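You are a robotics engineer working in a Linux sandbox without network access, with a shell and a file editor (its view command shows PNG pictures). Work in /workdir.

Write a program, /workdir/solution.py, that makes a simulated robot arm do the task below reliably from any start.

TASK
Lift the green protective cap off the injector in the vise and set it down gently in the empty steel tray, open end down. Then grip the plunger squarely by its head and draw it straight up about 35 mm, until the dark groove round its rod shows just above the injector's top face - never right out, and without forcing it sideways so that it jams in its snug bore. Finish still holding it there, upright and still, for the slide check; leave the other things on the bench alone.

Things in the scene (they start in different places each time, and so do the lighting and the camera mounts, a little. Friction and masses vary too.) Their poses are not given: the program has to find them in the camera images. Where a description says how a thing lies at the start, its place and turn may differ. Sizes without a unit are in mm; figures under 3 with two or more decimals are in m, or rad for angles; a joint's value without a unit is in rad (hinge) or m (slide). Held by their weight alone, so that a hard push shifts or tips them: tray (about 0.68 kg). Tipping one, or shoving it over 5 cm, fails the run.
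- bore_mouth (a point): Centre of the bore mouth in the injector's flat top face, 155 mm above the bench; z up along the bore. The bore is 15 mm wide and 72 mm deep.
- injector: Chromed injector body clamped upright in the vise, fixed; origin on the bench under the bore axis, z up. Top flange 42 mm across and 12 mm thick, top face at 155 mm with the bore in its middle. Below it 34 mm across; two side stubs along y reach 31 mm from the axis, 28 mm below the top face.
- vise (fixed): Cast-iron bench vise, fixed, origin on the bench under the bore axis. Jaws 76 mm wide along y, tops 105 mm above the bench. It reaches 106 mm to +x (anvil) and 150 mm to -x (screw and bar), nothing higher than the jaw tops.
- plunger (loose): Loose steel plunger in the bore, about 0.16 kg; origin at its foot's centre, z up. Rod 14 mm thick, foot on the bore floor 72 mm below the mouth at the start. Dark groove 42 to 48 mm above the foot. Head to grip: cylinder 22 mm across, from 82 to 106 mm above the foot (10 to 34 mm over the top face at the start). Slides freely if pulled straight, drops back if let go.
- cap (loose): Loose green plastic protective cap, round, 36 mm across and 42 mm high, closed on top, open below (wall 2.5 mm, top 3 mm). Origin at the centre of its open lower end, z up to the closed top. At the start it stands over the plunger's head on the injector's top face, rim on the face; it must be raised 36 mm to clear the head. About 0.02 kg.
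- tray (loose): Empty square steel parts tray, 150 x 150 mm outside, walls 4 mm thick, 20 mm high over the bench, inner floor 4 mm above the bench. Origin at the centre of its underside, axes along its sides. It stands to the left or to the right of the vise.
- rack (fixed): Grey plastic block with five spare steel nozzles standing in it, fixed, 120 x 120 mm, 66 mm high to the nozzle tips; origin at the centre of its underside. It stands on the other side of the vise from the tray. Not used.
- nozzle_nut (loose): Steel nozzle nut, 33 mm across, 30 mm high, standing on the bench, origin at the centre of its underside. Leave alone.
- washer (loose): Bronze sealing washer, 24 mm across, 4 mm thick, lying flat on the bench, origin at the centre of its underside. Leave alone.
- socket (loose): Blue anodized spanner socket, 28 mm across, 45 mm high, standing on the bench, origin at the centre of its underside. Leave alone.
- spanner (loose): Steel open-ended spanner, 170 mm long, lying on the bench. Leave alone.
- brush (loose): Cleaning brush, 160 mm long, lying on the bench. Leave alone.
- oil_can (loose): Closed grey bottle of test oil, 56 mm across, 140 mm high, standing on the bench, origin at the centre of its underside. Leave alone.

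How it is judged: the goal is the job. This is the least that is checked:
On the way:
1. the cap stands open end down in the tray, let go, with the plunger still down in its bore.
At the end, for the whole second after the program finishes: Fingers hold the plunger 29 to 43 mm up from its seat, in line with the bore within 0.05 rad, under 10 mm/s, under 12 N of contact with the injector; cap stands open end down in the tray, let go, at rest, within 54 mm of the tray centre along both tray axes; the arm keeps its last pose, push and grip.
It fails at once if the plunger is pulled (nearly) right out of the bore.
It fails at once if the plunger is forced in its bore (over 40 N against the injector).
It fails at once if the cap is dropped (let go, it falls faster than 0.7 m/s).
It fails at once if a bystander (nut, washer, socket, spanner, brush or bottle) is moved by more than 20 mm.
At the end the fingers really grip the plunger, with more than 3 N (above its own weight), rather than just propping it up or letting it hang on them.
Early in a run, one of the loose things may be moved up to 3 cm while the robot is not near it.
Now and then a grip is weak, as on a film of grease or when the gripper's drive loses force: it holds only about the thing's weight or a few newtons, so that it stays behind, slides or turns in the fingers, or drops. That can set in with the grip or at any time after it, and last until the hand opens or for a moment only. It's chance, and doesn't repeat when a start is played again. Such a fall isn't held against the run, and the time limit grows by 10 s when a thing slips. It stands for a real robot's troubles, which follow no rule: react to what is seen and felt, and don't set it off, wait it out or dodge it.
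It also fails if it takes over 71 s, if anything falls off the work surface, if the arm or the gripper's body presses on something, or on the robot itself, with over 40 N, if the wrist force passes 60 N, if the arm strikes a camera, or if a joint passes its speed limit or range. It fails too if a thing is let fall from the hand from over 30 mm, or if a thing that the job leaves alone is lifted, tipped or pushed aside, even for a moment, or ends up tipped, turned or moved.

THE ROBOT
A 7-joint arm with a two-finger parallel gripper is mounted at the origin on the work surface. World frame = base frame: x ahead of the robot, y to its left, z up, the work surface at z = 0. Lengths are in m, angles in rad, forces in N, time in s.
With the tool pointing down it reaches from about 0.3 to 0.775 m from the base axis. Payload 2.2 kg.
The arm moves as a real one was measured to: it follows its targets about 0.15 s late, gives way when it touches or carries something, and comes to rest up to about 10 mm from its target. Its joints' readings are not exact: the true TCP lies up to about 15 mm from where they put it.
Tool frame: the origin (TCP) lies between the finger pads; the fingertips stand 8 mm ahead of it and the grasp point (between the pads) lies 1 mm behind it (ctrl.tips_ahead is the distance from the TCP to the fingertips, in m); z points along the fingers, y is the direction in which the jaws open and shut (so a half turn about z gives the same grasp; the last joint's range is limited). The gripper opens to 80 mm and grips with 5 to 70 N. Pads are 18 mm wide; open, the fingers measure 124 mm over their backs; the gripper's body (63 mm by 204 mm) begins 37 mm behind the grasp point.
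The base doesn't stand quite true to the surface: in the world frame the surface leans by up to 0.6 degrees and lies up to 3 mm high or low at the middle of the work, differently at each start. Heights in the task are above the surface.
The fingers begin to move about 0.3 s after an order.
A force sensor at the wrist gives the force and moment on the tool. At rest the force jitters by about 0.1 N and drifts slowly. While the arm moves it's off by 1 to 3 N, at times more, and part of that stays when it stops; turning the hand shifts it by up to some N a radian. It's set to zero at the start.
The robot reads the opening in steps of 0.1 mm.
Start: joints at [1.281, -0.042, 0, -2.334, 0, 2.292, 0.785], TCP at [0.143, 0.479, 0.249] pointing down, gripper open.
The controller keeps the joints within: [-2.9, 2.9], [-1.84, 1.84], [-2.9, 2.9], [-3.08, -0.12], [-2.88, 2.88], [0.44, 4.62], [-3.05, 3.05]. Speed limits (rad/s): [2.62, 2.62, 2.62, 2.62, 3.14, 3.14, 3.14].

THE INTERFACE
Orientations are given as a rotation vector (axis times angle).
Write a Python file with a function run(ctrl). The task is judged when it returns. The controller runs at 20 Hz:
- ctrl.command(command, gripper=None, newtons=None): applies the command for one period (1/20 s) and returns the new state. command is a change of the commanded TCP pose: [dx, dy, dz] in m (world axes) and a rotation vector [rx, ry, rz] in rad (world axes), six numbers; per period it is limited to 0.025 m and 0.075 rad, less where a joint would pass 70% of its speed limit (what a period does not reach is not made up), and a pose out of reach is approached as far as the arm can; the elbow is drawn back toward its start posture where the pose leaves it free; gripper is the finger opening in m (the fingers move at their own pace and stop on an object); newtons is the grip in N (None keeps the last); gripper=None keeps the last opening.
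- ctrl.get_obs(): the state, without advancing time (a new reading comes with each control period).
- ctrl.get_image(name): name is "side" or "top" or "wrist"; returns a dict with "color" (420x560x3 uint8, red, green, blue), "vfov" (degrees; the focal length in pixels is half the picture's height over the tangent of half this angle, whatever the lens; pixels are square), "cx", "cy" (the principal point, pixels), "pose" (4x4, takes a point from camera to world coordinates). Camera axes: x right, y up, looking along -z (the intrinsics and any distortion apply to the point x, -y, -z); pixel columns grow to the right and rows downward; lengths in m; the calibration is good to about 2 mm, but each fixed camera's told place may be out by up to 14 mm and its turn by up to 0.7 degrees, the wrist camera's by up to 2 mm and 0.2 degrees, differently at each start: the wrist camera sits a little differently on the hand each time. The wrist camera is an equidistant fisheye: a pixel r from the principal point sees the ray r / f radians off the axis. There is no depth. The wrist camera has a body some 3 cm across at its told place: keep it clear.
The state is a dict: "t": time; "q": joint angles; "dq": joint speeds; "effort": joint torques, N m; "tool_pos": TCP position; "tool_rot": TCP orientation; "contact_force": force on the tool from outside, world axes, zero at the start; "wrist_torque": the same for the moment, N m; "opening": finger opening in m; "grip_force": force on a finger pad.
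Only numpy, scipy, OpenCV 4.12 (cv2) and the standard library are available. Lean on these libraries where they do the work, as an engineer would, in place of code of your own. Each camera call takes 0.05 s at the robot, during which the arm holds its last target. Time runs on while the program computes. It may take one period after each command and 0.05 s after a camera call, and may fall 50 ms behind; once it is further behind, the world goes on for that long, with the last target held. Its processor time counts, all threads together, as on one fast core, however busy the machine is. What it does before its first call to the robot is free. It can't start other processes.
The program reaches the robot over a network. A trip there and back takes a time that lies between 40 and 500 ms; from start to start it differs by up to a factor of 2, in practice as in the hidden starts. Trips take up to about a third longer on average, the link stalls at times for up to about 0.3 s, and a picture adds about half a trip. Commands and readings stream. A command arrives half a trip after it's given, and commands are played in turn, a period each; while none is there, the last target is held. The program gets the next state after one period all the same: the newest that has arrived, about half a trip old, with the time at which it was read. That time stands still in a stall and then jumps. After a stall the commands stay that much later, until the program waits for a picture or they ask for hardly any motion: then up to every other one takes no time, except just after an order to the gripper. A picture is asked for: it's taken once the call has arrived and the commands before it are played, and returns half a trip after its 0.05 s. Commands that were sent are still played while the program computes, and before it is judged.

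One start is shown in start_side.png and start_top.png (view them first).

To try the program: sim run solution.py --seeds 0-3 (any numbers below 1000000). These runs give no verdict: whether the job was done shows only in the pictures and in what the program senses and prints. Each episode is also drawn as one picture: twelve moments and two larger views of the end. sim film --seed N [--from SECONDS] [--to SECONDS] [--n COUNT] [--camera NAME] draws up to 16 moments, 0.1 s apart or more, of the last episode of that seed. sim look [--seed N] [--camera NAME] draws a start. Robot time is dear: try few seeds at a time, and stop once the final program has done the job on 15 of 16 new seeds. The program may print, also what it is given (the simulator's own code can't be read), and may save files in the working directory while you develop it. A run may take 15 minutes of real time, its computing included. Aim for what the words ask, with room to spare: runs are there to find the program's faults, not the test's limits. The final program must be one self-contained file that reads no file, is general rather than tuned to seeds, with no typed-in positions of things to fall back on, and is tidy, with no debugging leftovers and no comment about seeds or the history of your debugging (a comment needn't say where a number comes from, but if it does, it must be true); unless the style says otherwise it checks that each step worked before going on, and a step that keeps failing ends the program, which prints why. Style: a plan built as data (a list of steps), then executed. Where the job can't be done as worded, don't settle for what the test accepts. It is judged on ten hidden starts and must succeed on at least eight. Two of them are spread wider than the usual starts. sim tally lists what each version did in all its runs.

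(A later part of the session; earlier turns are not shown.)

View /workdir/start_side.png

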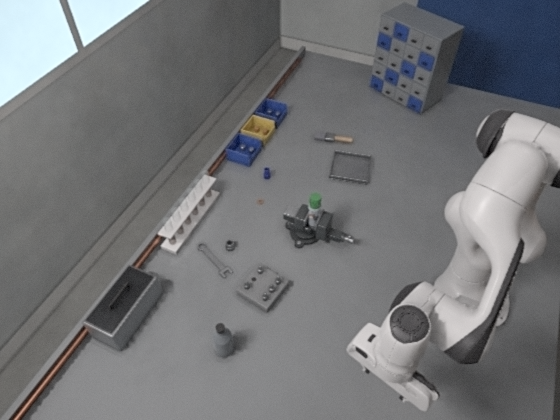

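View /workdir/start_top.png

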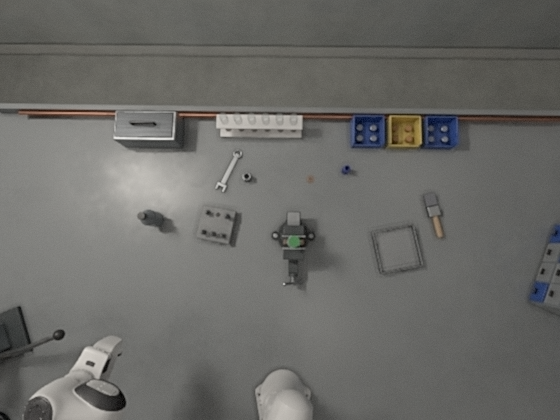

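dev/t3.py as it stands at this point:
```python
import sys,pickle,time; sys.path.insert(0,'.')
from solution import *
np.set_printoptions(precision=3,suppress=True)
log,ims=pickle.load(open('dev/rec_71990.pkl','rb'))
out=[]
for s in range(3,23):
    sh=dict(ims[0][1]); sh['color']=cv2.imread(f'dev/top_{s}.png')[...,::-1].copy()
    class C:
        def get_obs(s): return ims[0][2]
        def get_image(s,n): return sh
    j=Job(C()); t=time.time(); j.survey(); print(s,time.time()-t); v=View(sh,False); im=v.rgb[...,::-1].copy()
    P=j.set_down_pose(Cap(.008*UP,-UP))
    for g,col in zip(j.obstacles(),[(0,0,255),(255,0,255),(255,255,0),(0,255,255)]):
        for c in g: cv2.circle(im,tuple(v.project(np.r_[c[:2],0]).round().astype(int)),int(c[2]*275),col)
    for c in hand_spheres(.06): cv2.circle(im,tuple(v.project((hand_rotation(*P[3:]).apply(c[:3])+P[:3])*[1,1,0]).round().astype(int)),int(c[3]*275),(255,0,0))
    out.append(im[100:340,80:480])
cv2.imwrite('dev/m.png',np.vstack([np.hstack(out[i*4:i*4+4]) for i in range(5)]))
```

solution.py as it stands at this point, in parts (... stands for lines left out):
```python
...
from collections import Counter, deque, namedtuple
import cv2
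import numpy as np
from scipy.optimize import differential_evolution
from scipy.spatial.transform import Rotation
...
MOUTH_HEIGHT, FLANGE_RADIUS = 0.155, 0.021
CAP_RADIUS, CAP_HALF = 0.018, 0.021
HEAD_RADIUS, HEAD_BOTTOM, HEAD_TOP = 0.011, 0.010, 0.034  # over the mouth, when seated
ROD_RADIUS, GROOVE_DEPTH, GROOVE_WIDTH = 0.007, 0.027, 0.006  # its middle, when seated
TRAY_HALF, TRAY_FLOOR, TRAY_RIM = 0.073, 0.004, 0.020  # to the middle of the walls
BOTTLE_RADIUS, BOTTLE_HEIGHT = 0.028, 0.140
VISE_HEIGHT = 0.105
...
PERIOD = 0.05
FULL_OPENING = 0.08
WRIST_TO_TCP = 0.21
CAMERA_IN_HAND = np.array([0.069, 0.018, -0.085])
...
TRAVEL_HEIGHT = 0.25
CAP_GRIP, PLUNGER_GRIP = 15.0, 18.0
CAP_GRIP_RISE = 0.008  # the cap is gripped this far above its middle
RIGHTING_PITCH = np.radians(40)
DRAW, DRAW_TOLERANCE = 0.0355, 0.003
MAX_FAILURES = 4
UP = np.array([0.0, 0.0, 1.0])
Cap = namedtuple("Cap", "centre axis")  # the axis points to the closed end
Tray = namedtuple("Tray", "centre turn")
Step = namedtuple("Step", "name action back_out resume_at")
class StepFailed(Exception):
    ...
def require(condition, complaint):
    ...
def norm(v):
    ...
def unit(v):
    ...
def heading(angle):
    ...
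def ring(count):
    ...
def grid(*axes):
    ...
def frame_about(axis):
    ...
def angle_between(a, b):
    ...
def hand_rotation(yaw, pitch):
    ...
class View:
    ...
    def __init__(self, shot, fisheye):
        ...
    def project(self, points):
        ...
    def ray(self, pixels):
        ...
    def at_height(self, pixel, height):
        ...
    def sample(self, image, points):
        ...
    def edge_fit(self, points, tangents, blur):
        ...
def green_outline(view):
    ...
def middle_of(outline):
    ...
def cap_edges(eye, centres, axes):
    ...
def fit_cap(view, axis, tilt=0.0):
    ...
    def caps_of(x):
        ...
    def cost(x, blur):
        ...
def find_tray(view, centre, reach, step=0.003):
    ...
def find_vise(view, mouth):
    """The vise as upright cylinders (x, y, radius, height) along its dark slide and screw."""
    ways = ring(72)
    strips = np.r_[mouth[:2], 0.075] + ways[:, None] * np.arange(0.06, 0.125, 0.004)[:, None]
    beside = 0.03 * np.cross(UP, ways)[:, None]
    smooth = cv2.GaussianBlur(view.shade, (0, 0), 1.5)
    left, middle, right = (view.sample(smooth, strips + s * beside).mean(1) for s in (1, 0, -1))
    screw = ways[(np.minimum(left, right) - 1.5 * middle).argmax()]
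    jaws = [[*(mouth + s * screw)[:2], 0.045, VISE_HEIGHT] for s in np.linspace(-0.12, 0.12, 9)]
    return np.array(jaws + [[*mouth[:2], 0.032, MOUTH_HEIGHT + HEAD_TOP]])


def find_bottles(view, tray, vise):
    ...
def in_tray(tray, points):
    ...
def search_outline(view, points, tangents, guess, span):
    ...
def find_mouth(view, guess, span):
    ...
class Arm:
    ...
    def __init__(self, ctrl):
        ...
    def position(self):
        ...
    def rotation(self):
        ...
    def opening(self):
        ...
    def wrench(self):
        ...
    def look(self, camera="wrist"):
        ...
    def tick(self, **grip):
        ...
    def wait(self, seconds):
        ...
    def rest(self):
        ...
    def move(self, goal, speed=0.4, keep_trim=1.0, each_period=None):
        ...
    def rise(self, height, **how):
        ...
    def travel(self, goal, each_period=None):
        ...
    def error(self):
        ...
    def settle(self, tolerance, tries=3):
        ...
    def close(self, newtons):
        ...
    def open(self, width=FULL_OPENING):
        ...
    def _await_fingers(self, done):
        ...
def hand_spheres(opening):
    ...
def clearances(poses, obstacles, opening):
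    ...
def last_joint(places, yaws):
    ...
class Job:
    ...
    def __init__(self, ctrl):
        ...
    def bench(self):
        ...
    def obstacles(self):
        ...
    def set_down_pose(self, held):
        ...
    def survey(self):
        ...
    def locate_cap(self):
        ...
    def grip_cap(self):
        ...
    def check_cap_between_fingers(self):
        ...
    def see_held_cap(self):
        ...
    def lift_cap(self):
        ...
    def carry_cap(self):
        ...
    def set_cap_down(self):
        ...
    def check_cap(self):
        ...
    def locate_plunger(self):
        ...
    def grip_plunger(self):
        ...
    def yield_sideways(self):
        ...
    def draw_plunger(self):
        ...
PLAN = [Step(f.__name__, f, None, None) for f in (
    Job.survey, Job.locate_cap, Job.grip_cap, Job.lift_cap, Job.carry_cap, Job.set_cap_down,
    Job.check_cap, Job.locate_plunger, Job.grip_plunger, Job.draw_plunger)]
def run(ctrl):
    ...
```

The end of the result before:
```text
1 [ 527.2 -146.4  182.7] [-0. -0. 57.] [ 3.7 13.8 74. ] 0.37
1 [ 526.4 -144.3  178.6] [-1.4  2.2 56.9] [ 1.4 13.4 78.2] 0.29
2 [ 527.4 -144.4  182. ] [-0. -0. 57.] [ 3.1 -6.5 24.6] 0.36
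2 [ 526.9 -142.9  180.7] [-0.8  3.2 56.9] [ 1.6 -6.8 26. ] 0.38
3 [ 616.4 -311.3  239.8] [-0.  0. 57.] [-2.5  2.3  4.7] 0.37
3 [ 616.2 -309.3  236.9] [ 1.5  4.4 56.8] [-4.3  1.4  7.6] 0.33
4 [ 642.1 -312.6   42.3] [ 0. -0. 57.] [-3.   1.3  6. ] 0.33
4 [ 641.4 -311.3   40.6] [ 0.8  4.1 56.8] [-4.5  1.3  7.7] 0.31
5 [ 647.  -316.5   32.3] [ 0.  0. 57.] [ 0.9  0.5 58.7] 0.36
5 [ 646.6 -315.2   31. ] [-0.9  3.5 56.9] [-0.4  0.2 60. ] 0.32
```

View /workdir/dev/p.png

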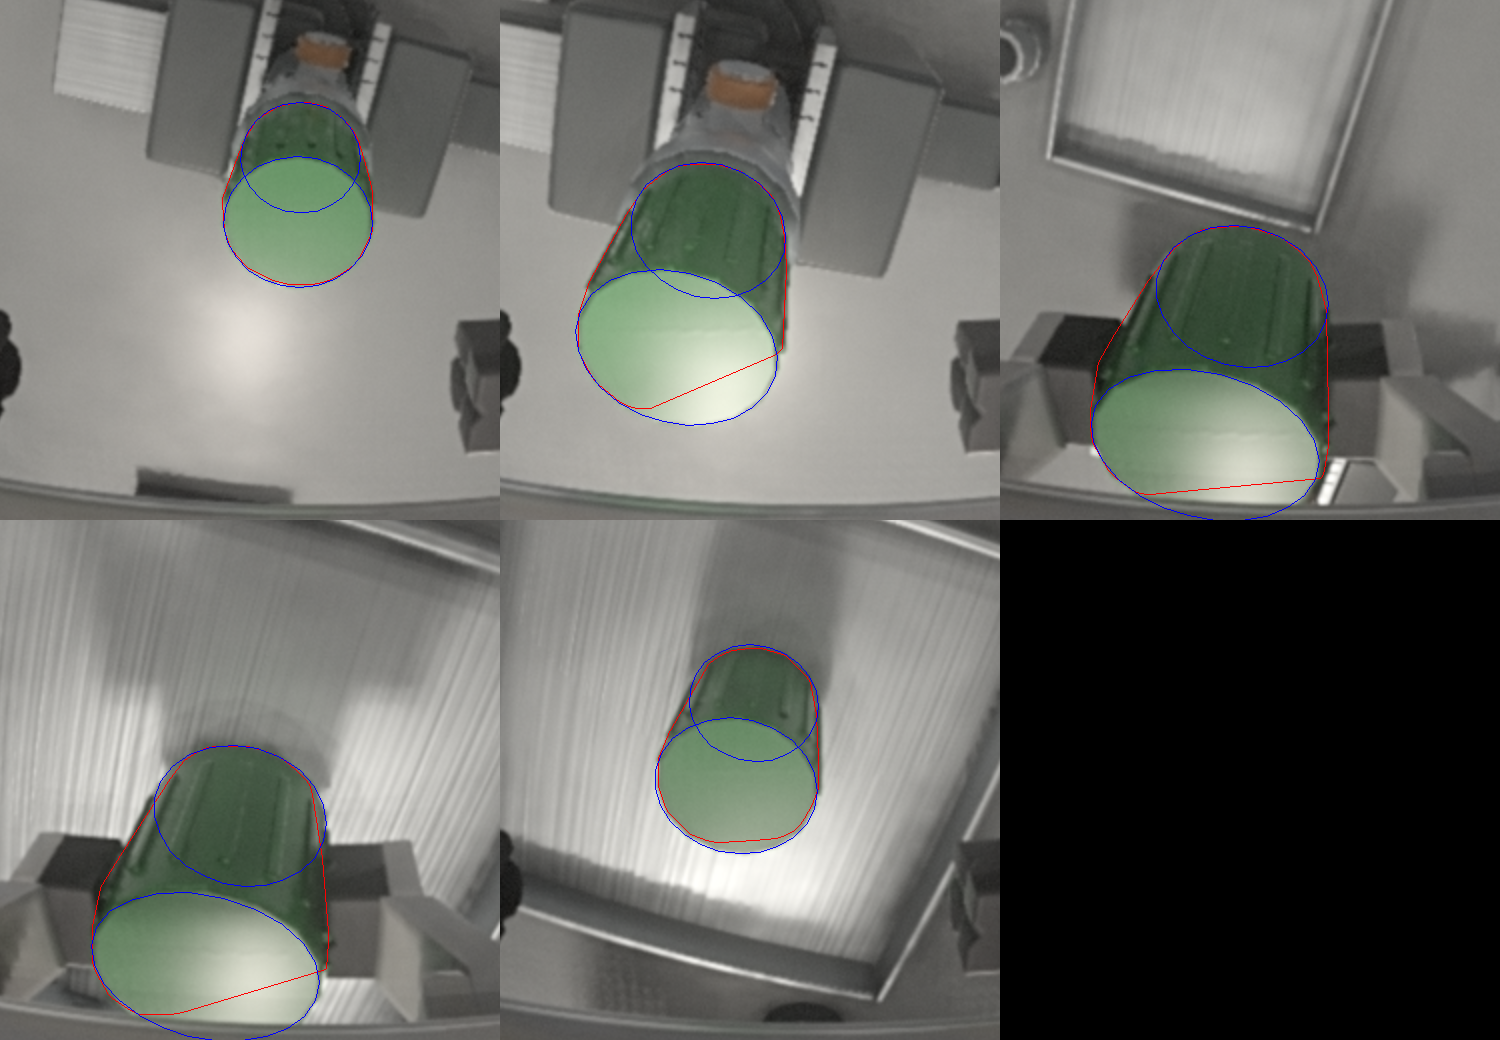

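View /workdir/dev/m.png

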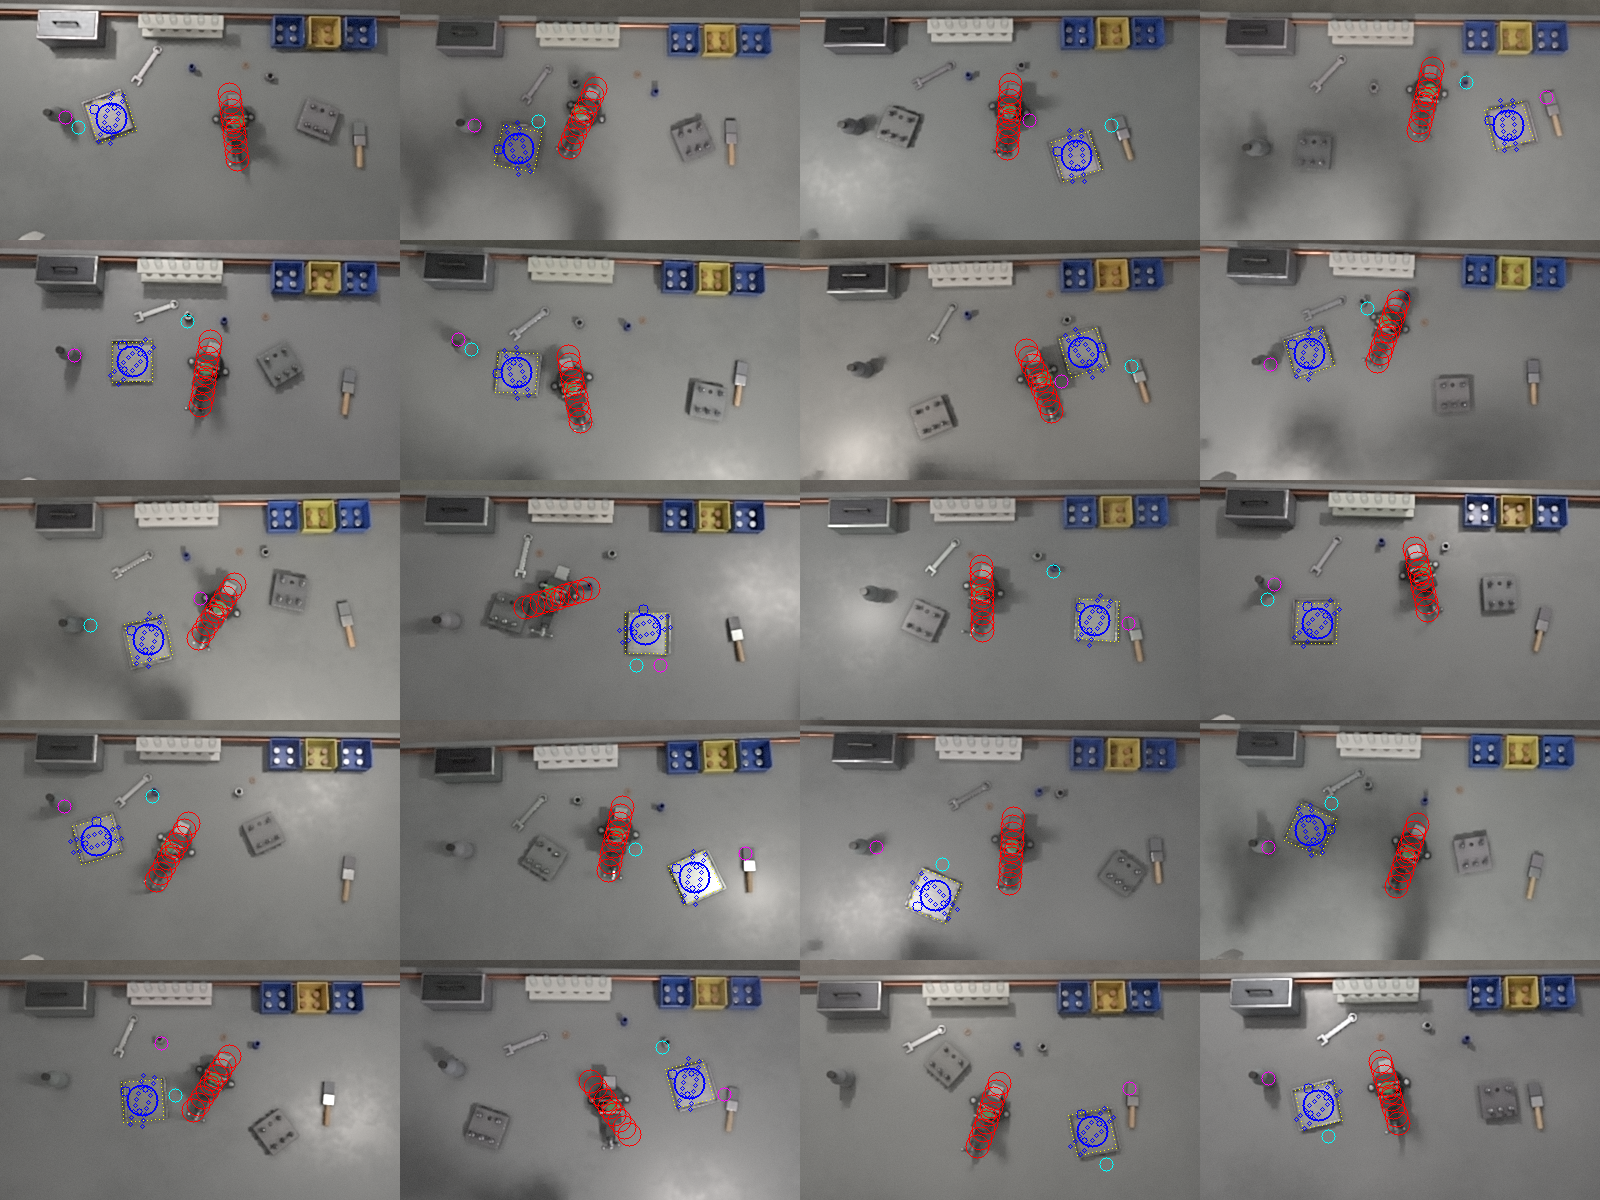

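```bash
cd /workdir && python3 - <<'E'
s=open('solution.py').read()
def sub(a,b,new):
    global s
    i=s.index(a); j=s.index(b,i); s=s[:i]+new+s[j:]
sub('''    """The vise as upright''',"    return np.array(jaws",'''    """The vise as upright cylinders (x, y, radius, height), in a row square to its jaws' edges."""
    ways = ring(72)[:36]
    sideways = np.cross(UP, ways)[:, None]
    along, across = grid(np.r_[-0.036:-0.016:0.003, 0.018:0.038:0.003],
                         np.arange(-0.036, 0.037, 0.006)).T[..., None]
    jaw_tops = np.r_[mouth[:2], VISE_HEIGHT] + along * ways[:, None] + across * sideways
    axis = ways[view.edge_fit(jaw_tops, sideways, 0.7).argmax()]
    jaws = [[*(mouth + s * axis)[:2], 0.045, VISE_HEIGHT] for s in np.linspace(-0.12, 0.12, 9)]
''')
open('solution.py','w').write(s)
E
python3 dev/t3.py >/dev/null;  cat solution.py dev/rec.py > dev/r.py; sim run dev/r.py --seeds 9-10
```

View /workdir/dev/m.png

```text
seed 9: ran (35.42 s, 0.77 s of it while the program computed)
  peaks (forces smoothed over 0.04 s; joint_speed as a share of its limit): {'wrist_N': 6.3, 'joint_speed': 0.42}
  printed:
    0.0 survey
    bs 0.1477203865493007 0.12781678834337426
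    [ 0.5404 -0.1338  0.155 ] Tray(centre=array([ 0.6379, -0.3043,  0.014 ]), turn=np.float64(0.2617993877991494)) [[ 0.4245 -0.1648  0.045   0.105 ]
     [ 0.6563 -0.1027  0.045   0.105 ]] [[ 0.5339 -0.2163  0.028   0.14  ]
     [ 0.5859 -0.4883  0.028   0.14  ]]
    set down [ 0.6379 -0.3043  0.033  -1.0472  0.    ] [0.0905 0.0582 0.0821 0.0236]
    0.2 locate_cap
    cap Cap(centre=array([ 0.5273, -0.1465,  0.1836]), axis=array([0., 0., 1.])) [ 0.0011 -0.0008  0.0017  0.0124  0.0148 -0.0163]
      settle [  2.8983  -2.2453  -0.084    2.9918 -22.3236  10.3589]
    cap Cap(centre=array([ 0.5273, -0.146 ,  0.183 ]), axis=array([ 0., -0.,  1.])) [-0.0007 -0.     -0.0001 -0.0024 -0.0003  0.0021]
    7.5 grip_cap
      settle [ 0.1712  0.0902  0.2221  0.9966 -0.7632  1.0101]
    at cap [ 0.0002  0.0001  0.0002  0.001  -0.0008  0.001 ]
    9.9 lift_cap
    10.9 carry_cap
    held Cap(centre=array([0.0002, 0.0003, 0.0076]), axis=array([-0.003 , -0.0036, -1.    ])) [-0.0035  0.0017  0.0098] [-0.0583 -0.0216 -0.9981]
    tray Tray(centre=array([ 0.6248, -0.3166,  0.021 ]), turn=np.float64(0.2617993877991494)) Tray(centre=array([ 0.6562, -0.315 ,  0.021 ]), turn=np.float64(0.20943951023931956))
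    13.2 set_cap_down
    set down [ 0.6563 -0.3147  0.0396 -1.0472  0.    ] [0.1026 0.0815 0.0838 0.0235]
    held Cap(centre=array([0.0002, 0.0003, 0.0076]), axis=array([-0.003 , -0.0036, -1.    ])) [-0.0038  0.0015  0.0101] [-0.0635 -0.0136 -0.9979]
    touch 0.0020000931876993297 2.3708568128636003
    19.1 check_cap
    placed Cap(centre=array([ 0.6464, -0.3093,  0.0305]), axis=array([-0.0136,  0.0645,  0.9978])) [-0.0084  0.0076]
    20.7 locate_plunger
    mouth [ 0.5273 -0.146   0.162 ] [ 0.5255 -0.1419  0.153 ] 0.24459378680745
      settle [  2.8755  -3.0787  -1.0066 -19.8886 -15.7508  -7.1348]
    mouth [ 0.526  -0.1419  0.158 ] 0.20764746542406712
    26.9 grip_plunger
      settle [ 0.0292 -0.0859  0.5586 -1.0549 -0.1664  1.1279]
    at head [ 0.     -0.0001  0.0006 -0.0011 -0.0002  0.0011]
    gripped [-0.0006 -0.0003  0.0004  0.0008  0.0022  0.0007] [ 0.0954  0.0988  0.4431  0.0204  0.0552 -0.0027] 0.021526999999999998
    29.9 draw_plunger
    draw 0.006272713088638554 [ 0.2491 -0.018  -1.5873 -0.0277 -0.0114 -0.0021] [-0.0003 -0.0006  0.0067  0.0007 -0.0039  0.    ] [-0.0019  0.0018  0.0007  0.0139  0.011   0.005 ]
    draw -0.0005070407497040352 [ 0.2121 -0.0182 -1.654  -0.0157 -0.0061  0.0011] [-0.0004 -0.0005  0.0062  0.0009 -0.0043  0.    ] [-0.0019  0.0016  0.0007  0.0139  0.011   0.005 ]
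    tag 84934
seed 10: ran (37.17 s, 0.72 s of it while the program computed)
  peaks (forces smoothed over 0.04 s; joint_speed as a share of its limit): {'wrist_N': 5.16, 'joint_speed': 0.3}
  printed:
    0.0 survey
    bs 0.1947616632946427 0.13765527067785072
    [0.6922 0.0395 0.155 ] Tray(centre=array([0.5919, 0.3287, 0.014 ]), turn=np.float64(0.3141592653589793)) [[ 0.7841 -0.0376  0.045   0.105 ]
     [ 0.6002  0.1167  0.045   0.105 ]] [[0.5519 0.4687 0.028  0.14  ]
     [0.7719 0.1207 0.028  0.14  ]]
    set down [0.5919 0.3287 0.033  1.309  0.    ] [0.1255 0.0604 0.1515 0.0286]
    0.2 locate_cap
    cap Cap(centre=array([0.6929, 0.0325, 0.1831]), axis=array([-0.,  0.,  1.])) [-0.0002 -0.0024  0.0022 -0.0101  0.0182  0.0006]
      settle [  3.4658  -2.7787  -3.1048 -10.5084 -15.869   -1.9483]
    cap Cap(centre=array([0.6927, 0.0332, 0.183 ]), axis=array([ 0., -0.,  1.])) [-0.0002  0.0008  0.0029  0.0001 -0.0007 -0.0061]
    7.1 grip_cap
      settle [-0.4282  0.9059  3.0092  1.3188 -1.0161 -5.7825]
      settle [-0.7999 -0.0879  3.0593  0.4917  0.7626 -0.3472]
      settle [-1.9671  0.0156  0.8556 -0.3076  4.8071  0.313 ]
    at cap [-0.0021 -0.0002  0.0002 -0.0003  0.0057 -0.    ]
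    11.5 lift_cap
    12.5 carry_cap
    held Cap(centre=array([-0.0007, -0.002 ,  0.0077]), axis=array([ 0.0018,  0.0052, -1.    ])) [ 0.     -0.0011  0.0076] [-0.016  -0.0098 -0.9998]
    tray Tray(centre=array([0.5924, 0.3223, 0.021 ]), turn=np.float64(0.3141592653589793)) Tray(centre=array([0.6201, 0.3115, 0.021 ]), turn=np.float64(0.3665191429188092))
    14.9 set_cap_down
    set down [0.6222 0.3117 0.0397 1.309  0.    ] [0.1165 0.0684 0.1284 0.0274]
    held Cap(centre=array([-0.0007, -0.002 ,  0.0077]), axis=array([ 0.0018,  0.0052, -1.    ])) [ 0.0058  0.0002 -0.0038] [-0.6565 -0.0424 -0.7531]
    touch 0.0015573101558126537 2.1694282933744926
    20.3 check_cap
    placed Cap(centre=array([0.6166, 0.308 , 0.0325]), axis=array([-0.0383, -0.0124,  0.9992])) [-0.0045 -0.0021]
    21.8 locate_plunger
    mouth [0.6927 0.0332 0.162 ] [0.6923 0.0309 0.1564] 0.22521777710971635
      settle [  3.1517  -0.8015  -1.0488   7.2237 -16.1455  12.5308]
    mouth [0.693  0.0334 0.1622] 0.246146440000708
    27.6 grip_plunger
      settle [ 0.3853 -0.4984  1.057  -4.2207 -0.7239  0.5625]
      settle [ 0.0159 -0.4572  0.9224 -5.4373  0.9369  0.9203]
      settle [-0.1672 -0.3092  0.7127 -4.2387  1.4863 -0.0422]
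    at head [-0.0002 -0.0003  0.0007 -0.0042  0.0015 -0.    ]
    gripped [-0.0002 -0.0004  0.0007 -0.0036  0.0016 -0.0011] [-0.0757  0.0768  0.0067  0.0097  0.0342 -0.0001] 0.021526999999999998
    31.7 draw_plunger
    draw 0.006999630088496855 [-0.0498 -0.4532 -1.5592 -0.0966  0.0322  0.0045] [-0.0006 -0.0005  0.0077 -0.0064  0.0035  0.0009] [-0.0029 -0.001  -0.0007  0.0017  0.0112 -0.0098]
    draw -0.0005274264526475558 [-0.1211 -0.187  -1.6705 -0.0642  0.0116  0.0028] [-0.0004 -0.0003  0.0072 -0.0073  0.0035  0.0012] [-0.0031 -0.0014 -0.0007  0.0017  0.0112 -0.0098]
    tag 06016
seed 9 drawn, picture: /workdir/pics/film_6_9.png
seed 10 drawn, picture: /workdir/pics/film_6_10.png
2 run
```

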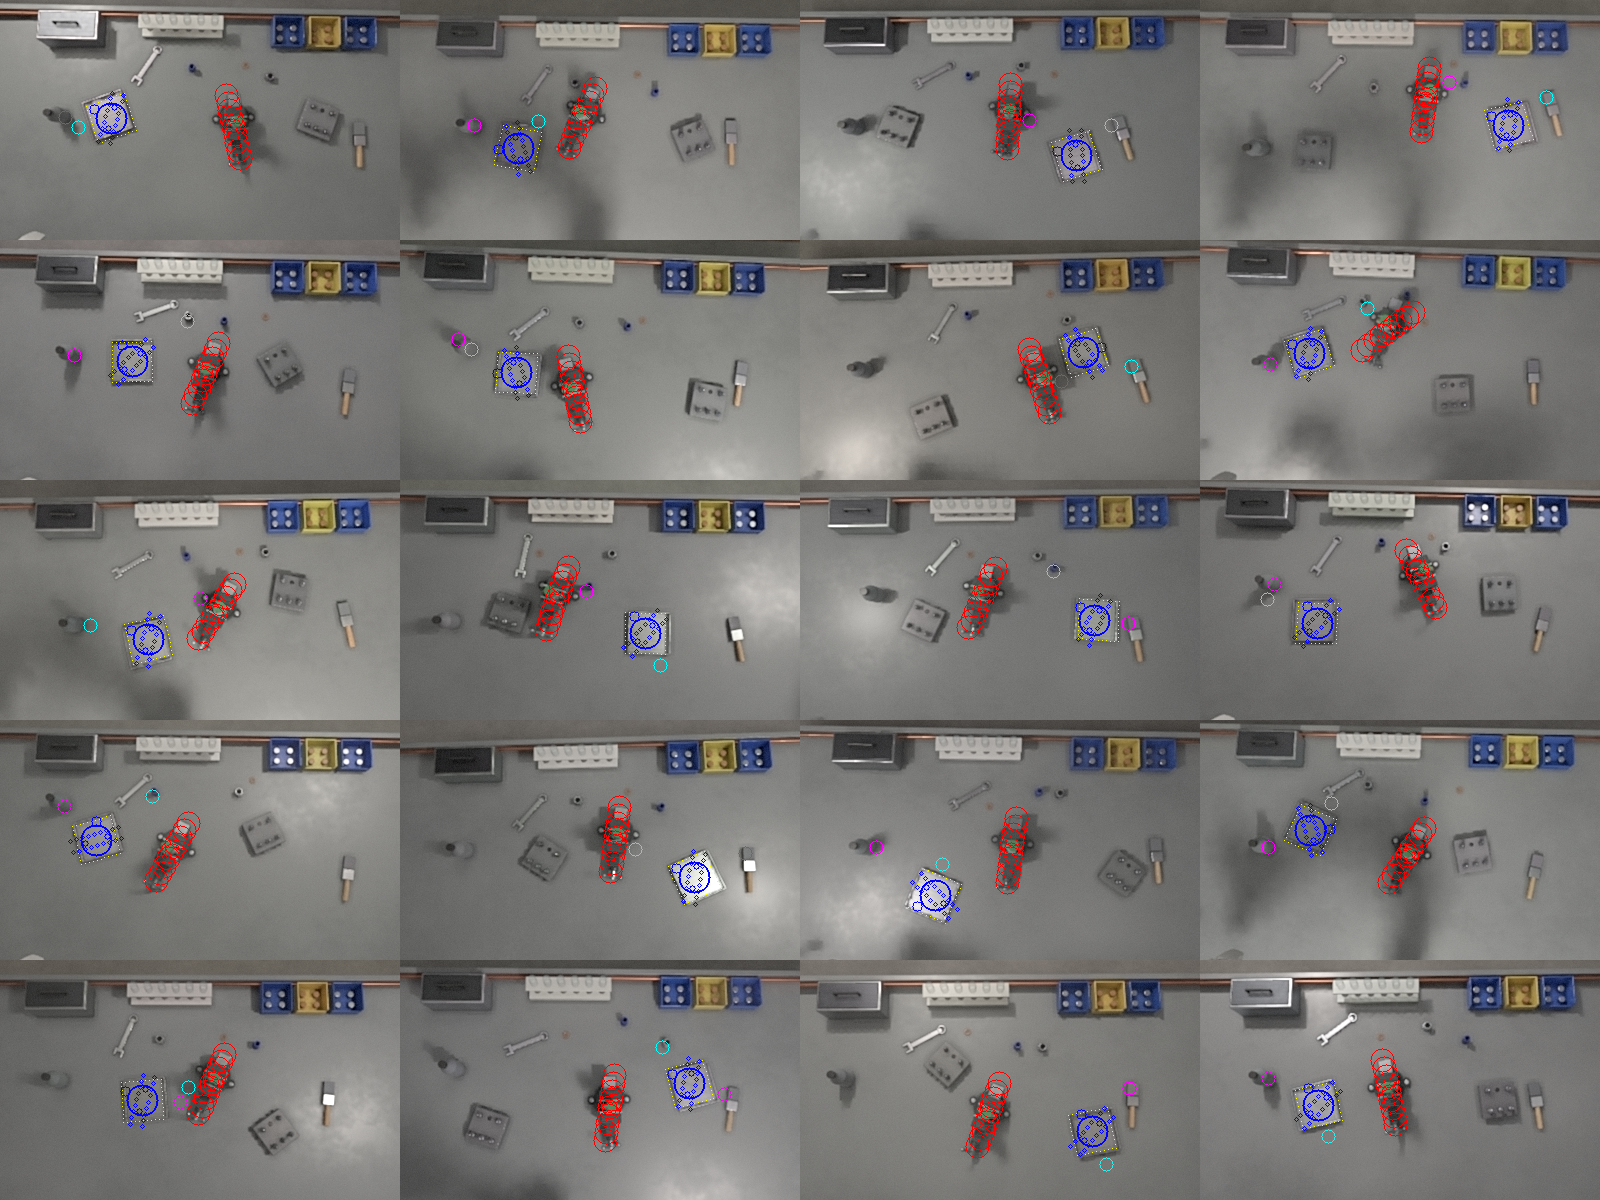

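```bash
cd /workdir && python3 dev/t4.py 06016 1 2 3 4 5; cp dev/m.png dev/p.png; cat > dev/t5.py <<'E'
import sys,pickle,time; sys.path.insert(0,'.')
from solution import *
L=[]
for tag,g,m in (('84934',[.6248,-.3166,.021],[.526,-.1419,.158]),('06016',[.5924,.3223,.021],[.693,.0334,.1622])):
    log,ims=pickle.load(open(f'dev/rec_{tag}.pkl','rb'))
    v=View(ims[3][1],True); t=find_tray(v,np.array(g),.06); im=v.rgb[...,::-1].copy()
    c=t.centre+TRAY_HALF*np.array([[1,1],[1,-1],[-1,-1],[-1,1]])@heading(t.turn+np.array([0,np.pi/2]))
    for u in v.project(c): cv2.circle(im,tuple(u.astype(int)),2,(0,0,255),-1)
    row=[im[:,70:490]]
    for i in (6,7,8,9):
        v=View(ims[i][1],True); im=cv2.resize(v.rgb[190:400,135:345,::-1],None,fx=2,fy=2,interpolation=cv2.INTER_CUBIC)
        if i<8:
            mm,f=find_mouth(v,np.array(m),.009); print(mm,f)
            for u in v.project(np.vstack([ring(30)*.021,ring(30)*.011+.034*UP])+mm): cv2.circle(im,tuple(((u-[135,190]+.25)*2).astype(int)),1,(0,0,255),-1)
        row.append(im)
    L.append(np.hstack(row))
cv2.imwrite('dev/m.png',np.vstack(L))
E
python3 dev/t5.py
```

View /workdir/dev/p.png

View /workdir/dev/m.png

```text
1 [692.9  32.5 183.1] [-0.  0. 57.] [-10.1   1.8  75.6] 0.4
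1 [693.6  32.8 183.6] [-1.8 -0.2 57. ] [-9.7  2.4 75.1] 0.33
2 [692.7  33.2 183. ] [ 0. -0. 57.] [ 1.3 -0.8 42.2] 0.45
2 [694.5  33.9 184.7] [-5.   0.1 56.8] [ 2.5  0.8 40.5] 0.36
3 [587.5 321.8 241.8] [ 0. -0. 57.] [ 0.4 -0.8  7. ] 0.36
3 [587.1 321.4 241.1] [ 0.2 -1.4 57. ] [-0.  -1.1  7.7] 0.35
4 [617.6 310.6  52.8] [ 0. -0. 57.] [-0.2 -0.4  7.7] 0.42
4 [618.1 311.7  53. ] [-2.  -1.5 56.9] [ 1.  -0.3  7.5] 0.38
5 [617.  308.3  33.4] [ 0. -0. 57.] [-7.7 -7.6 57.6] 0.35
5 [616.6 308.   32.5] [-2.2 -0.7 57. ] [-8.2 -7.9 58.5] 0.34
[ 0.526    -0.143025  0.155375] 0.24034341183988908
[ 0.526   -0.1404   0.15575] 0.21047329186544797
[0.691875 0.030025 0.1547  ] 0.2246586848260441
[0.693375 0.033775 0.16295 ] 0.24915674804280175
```

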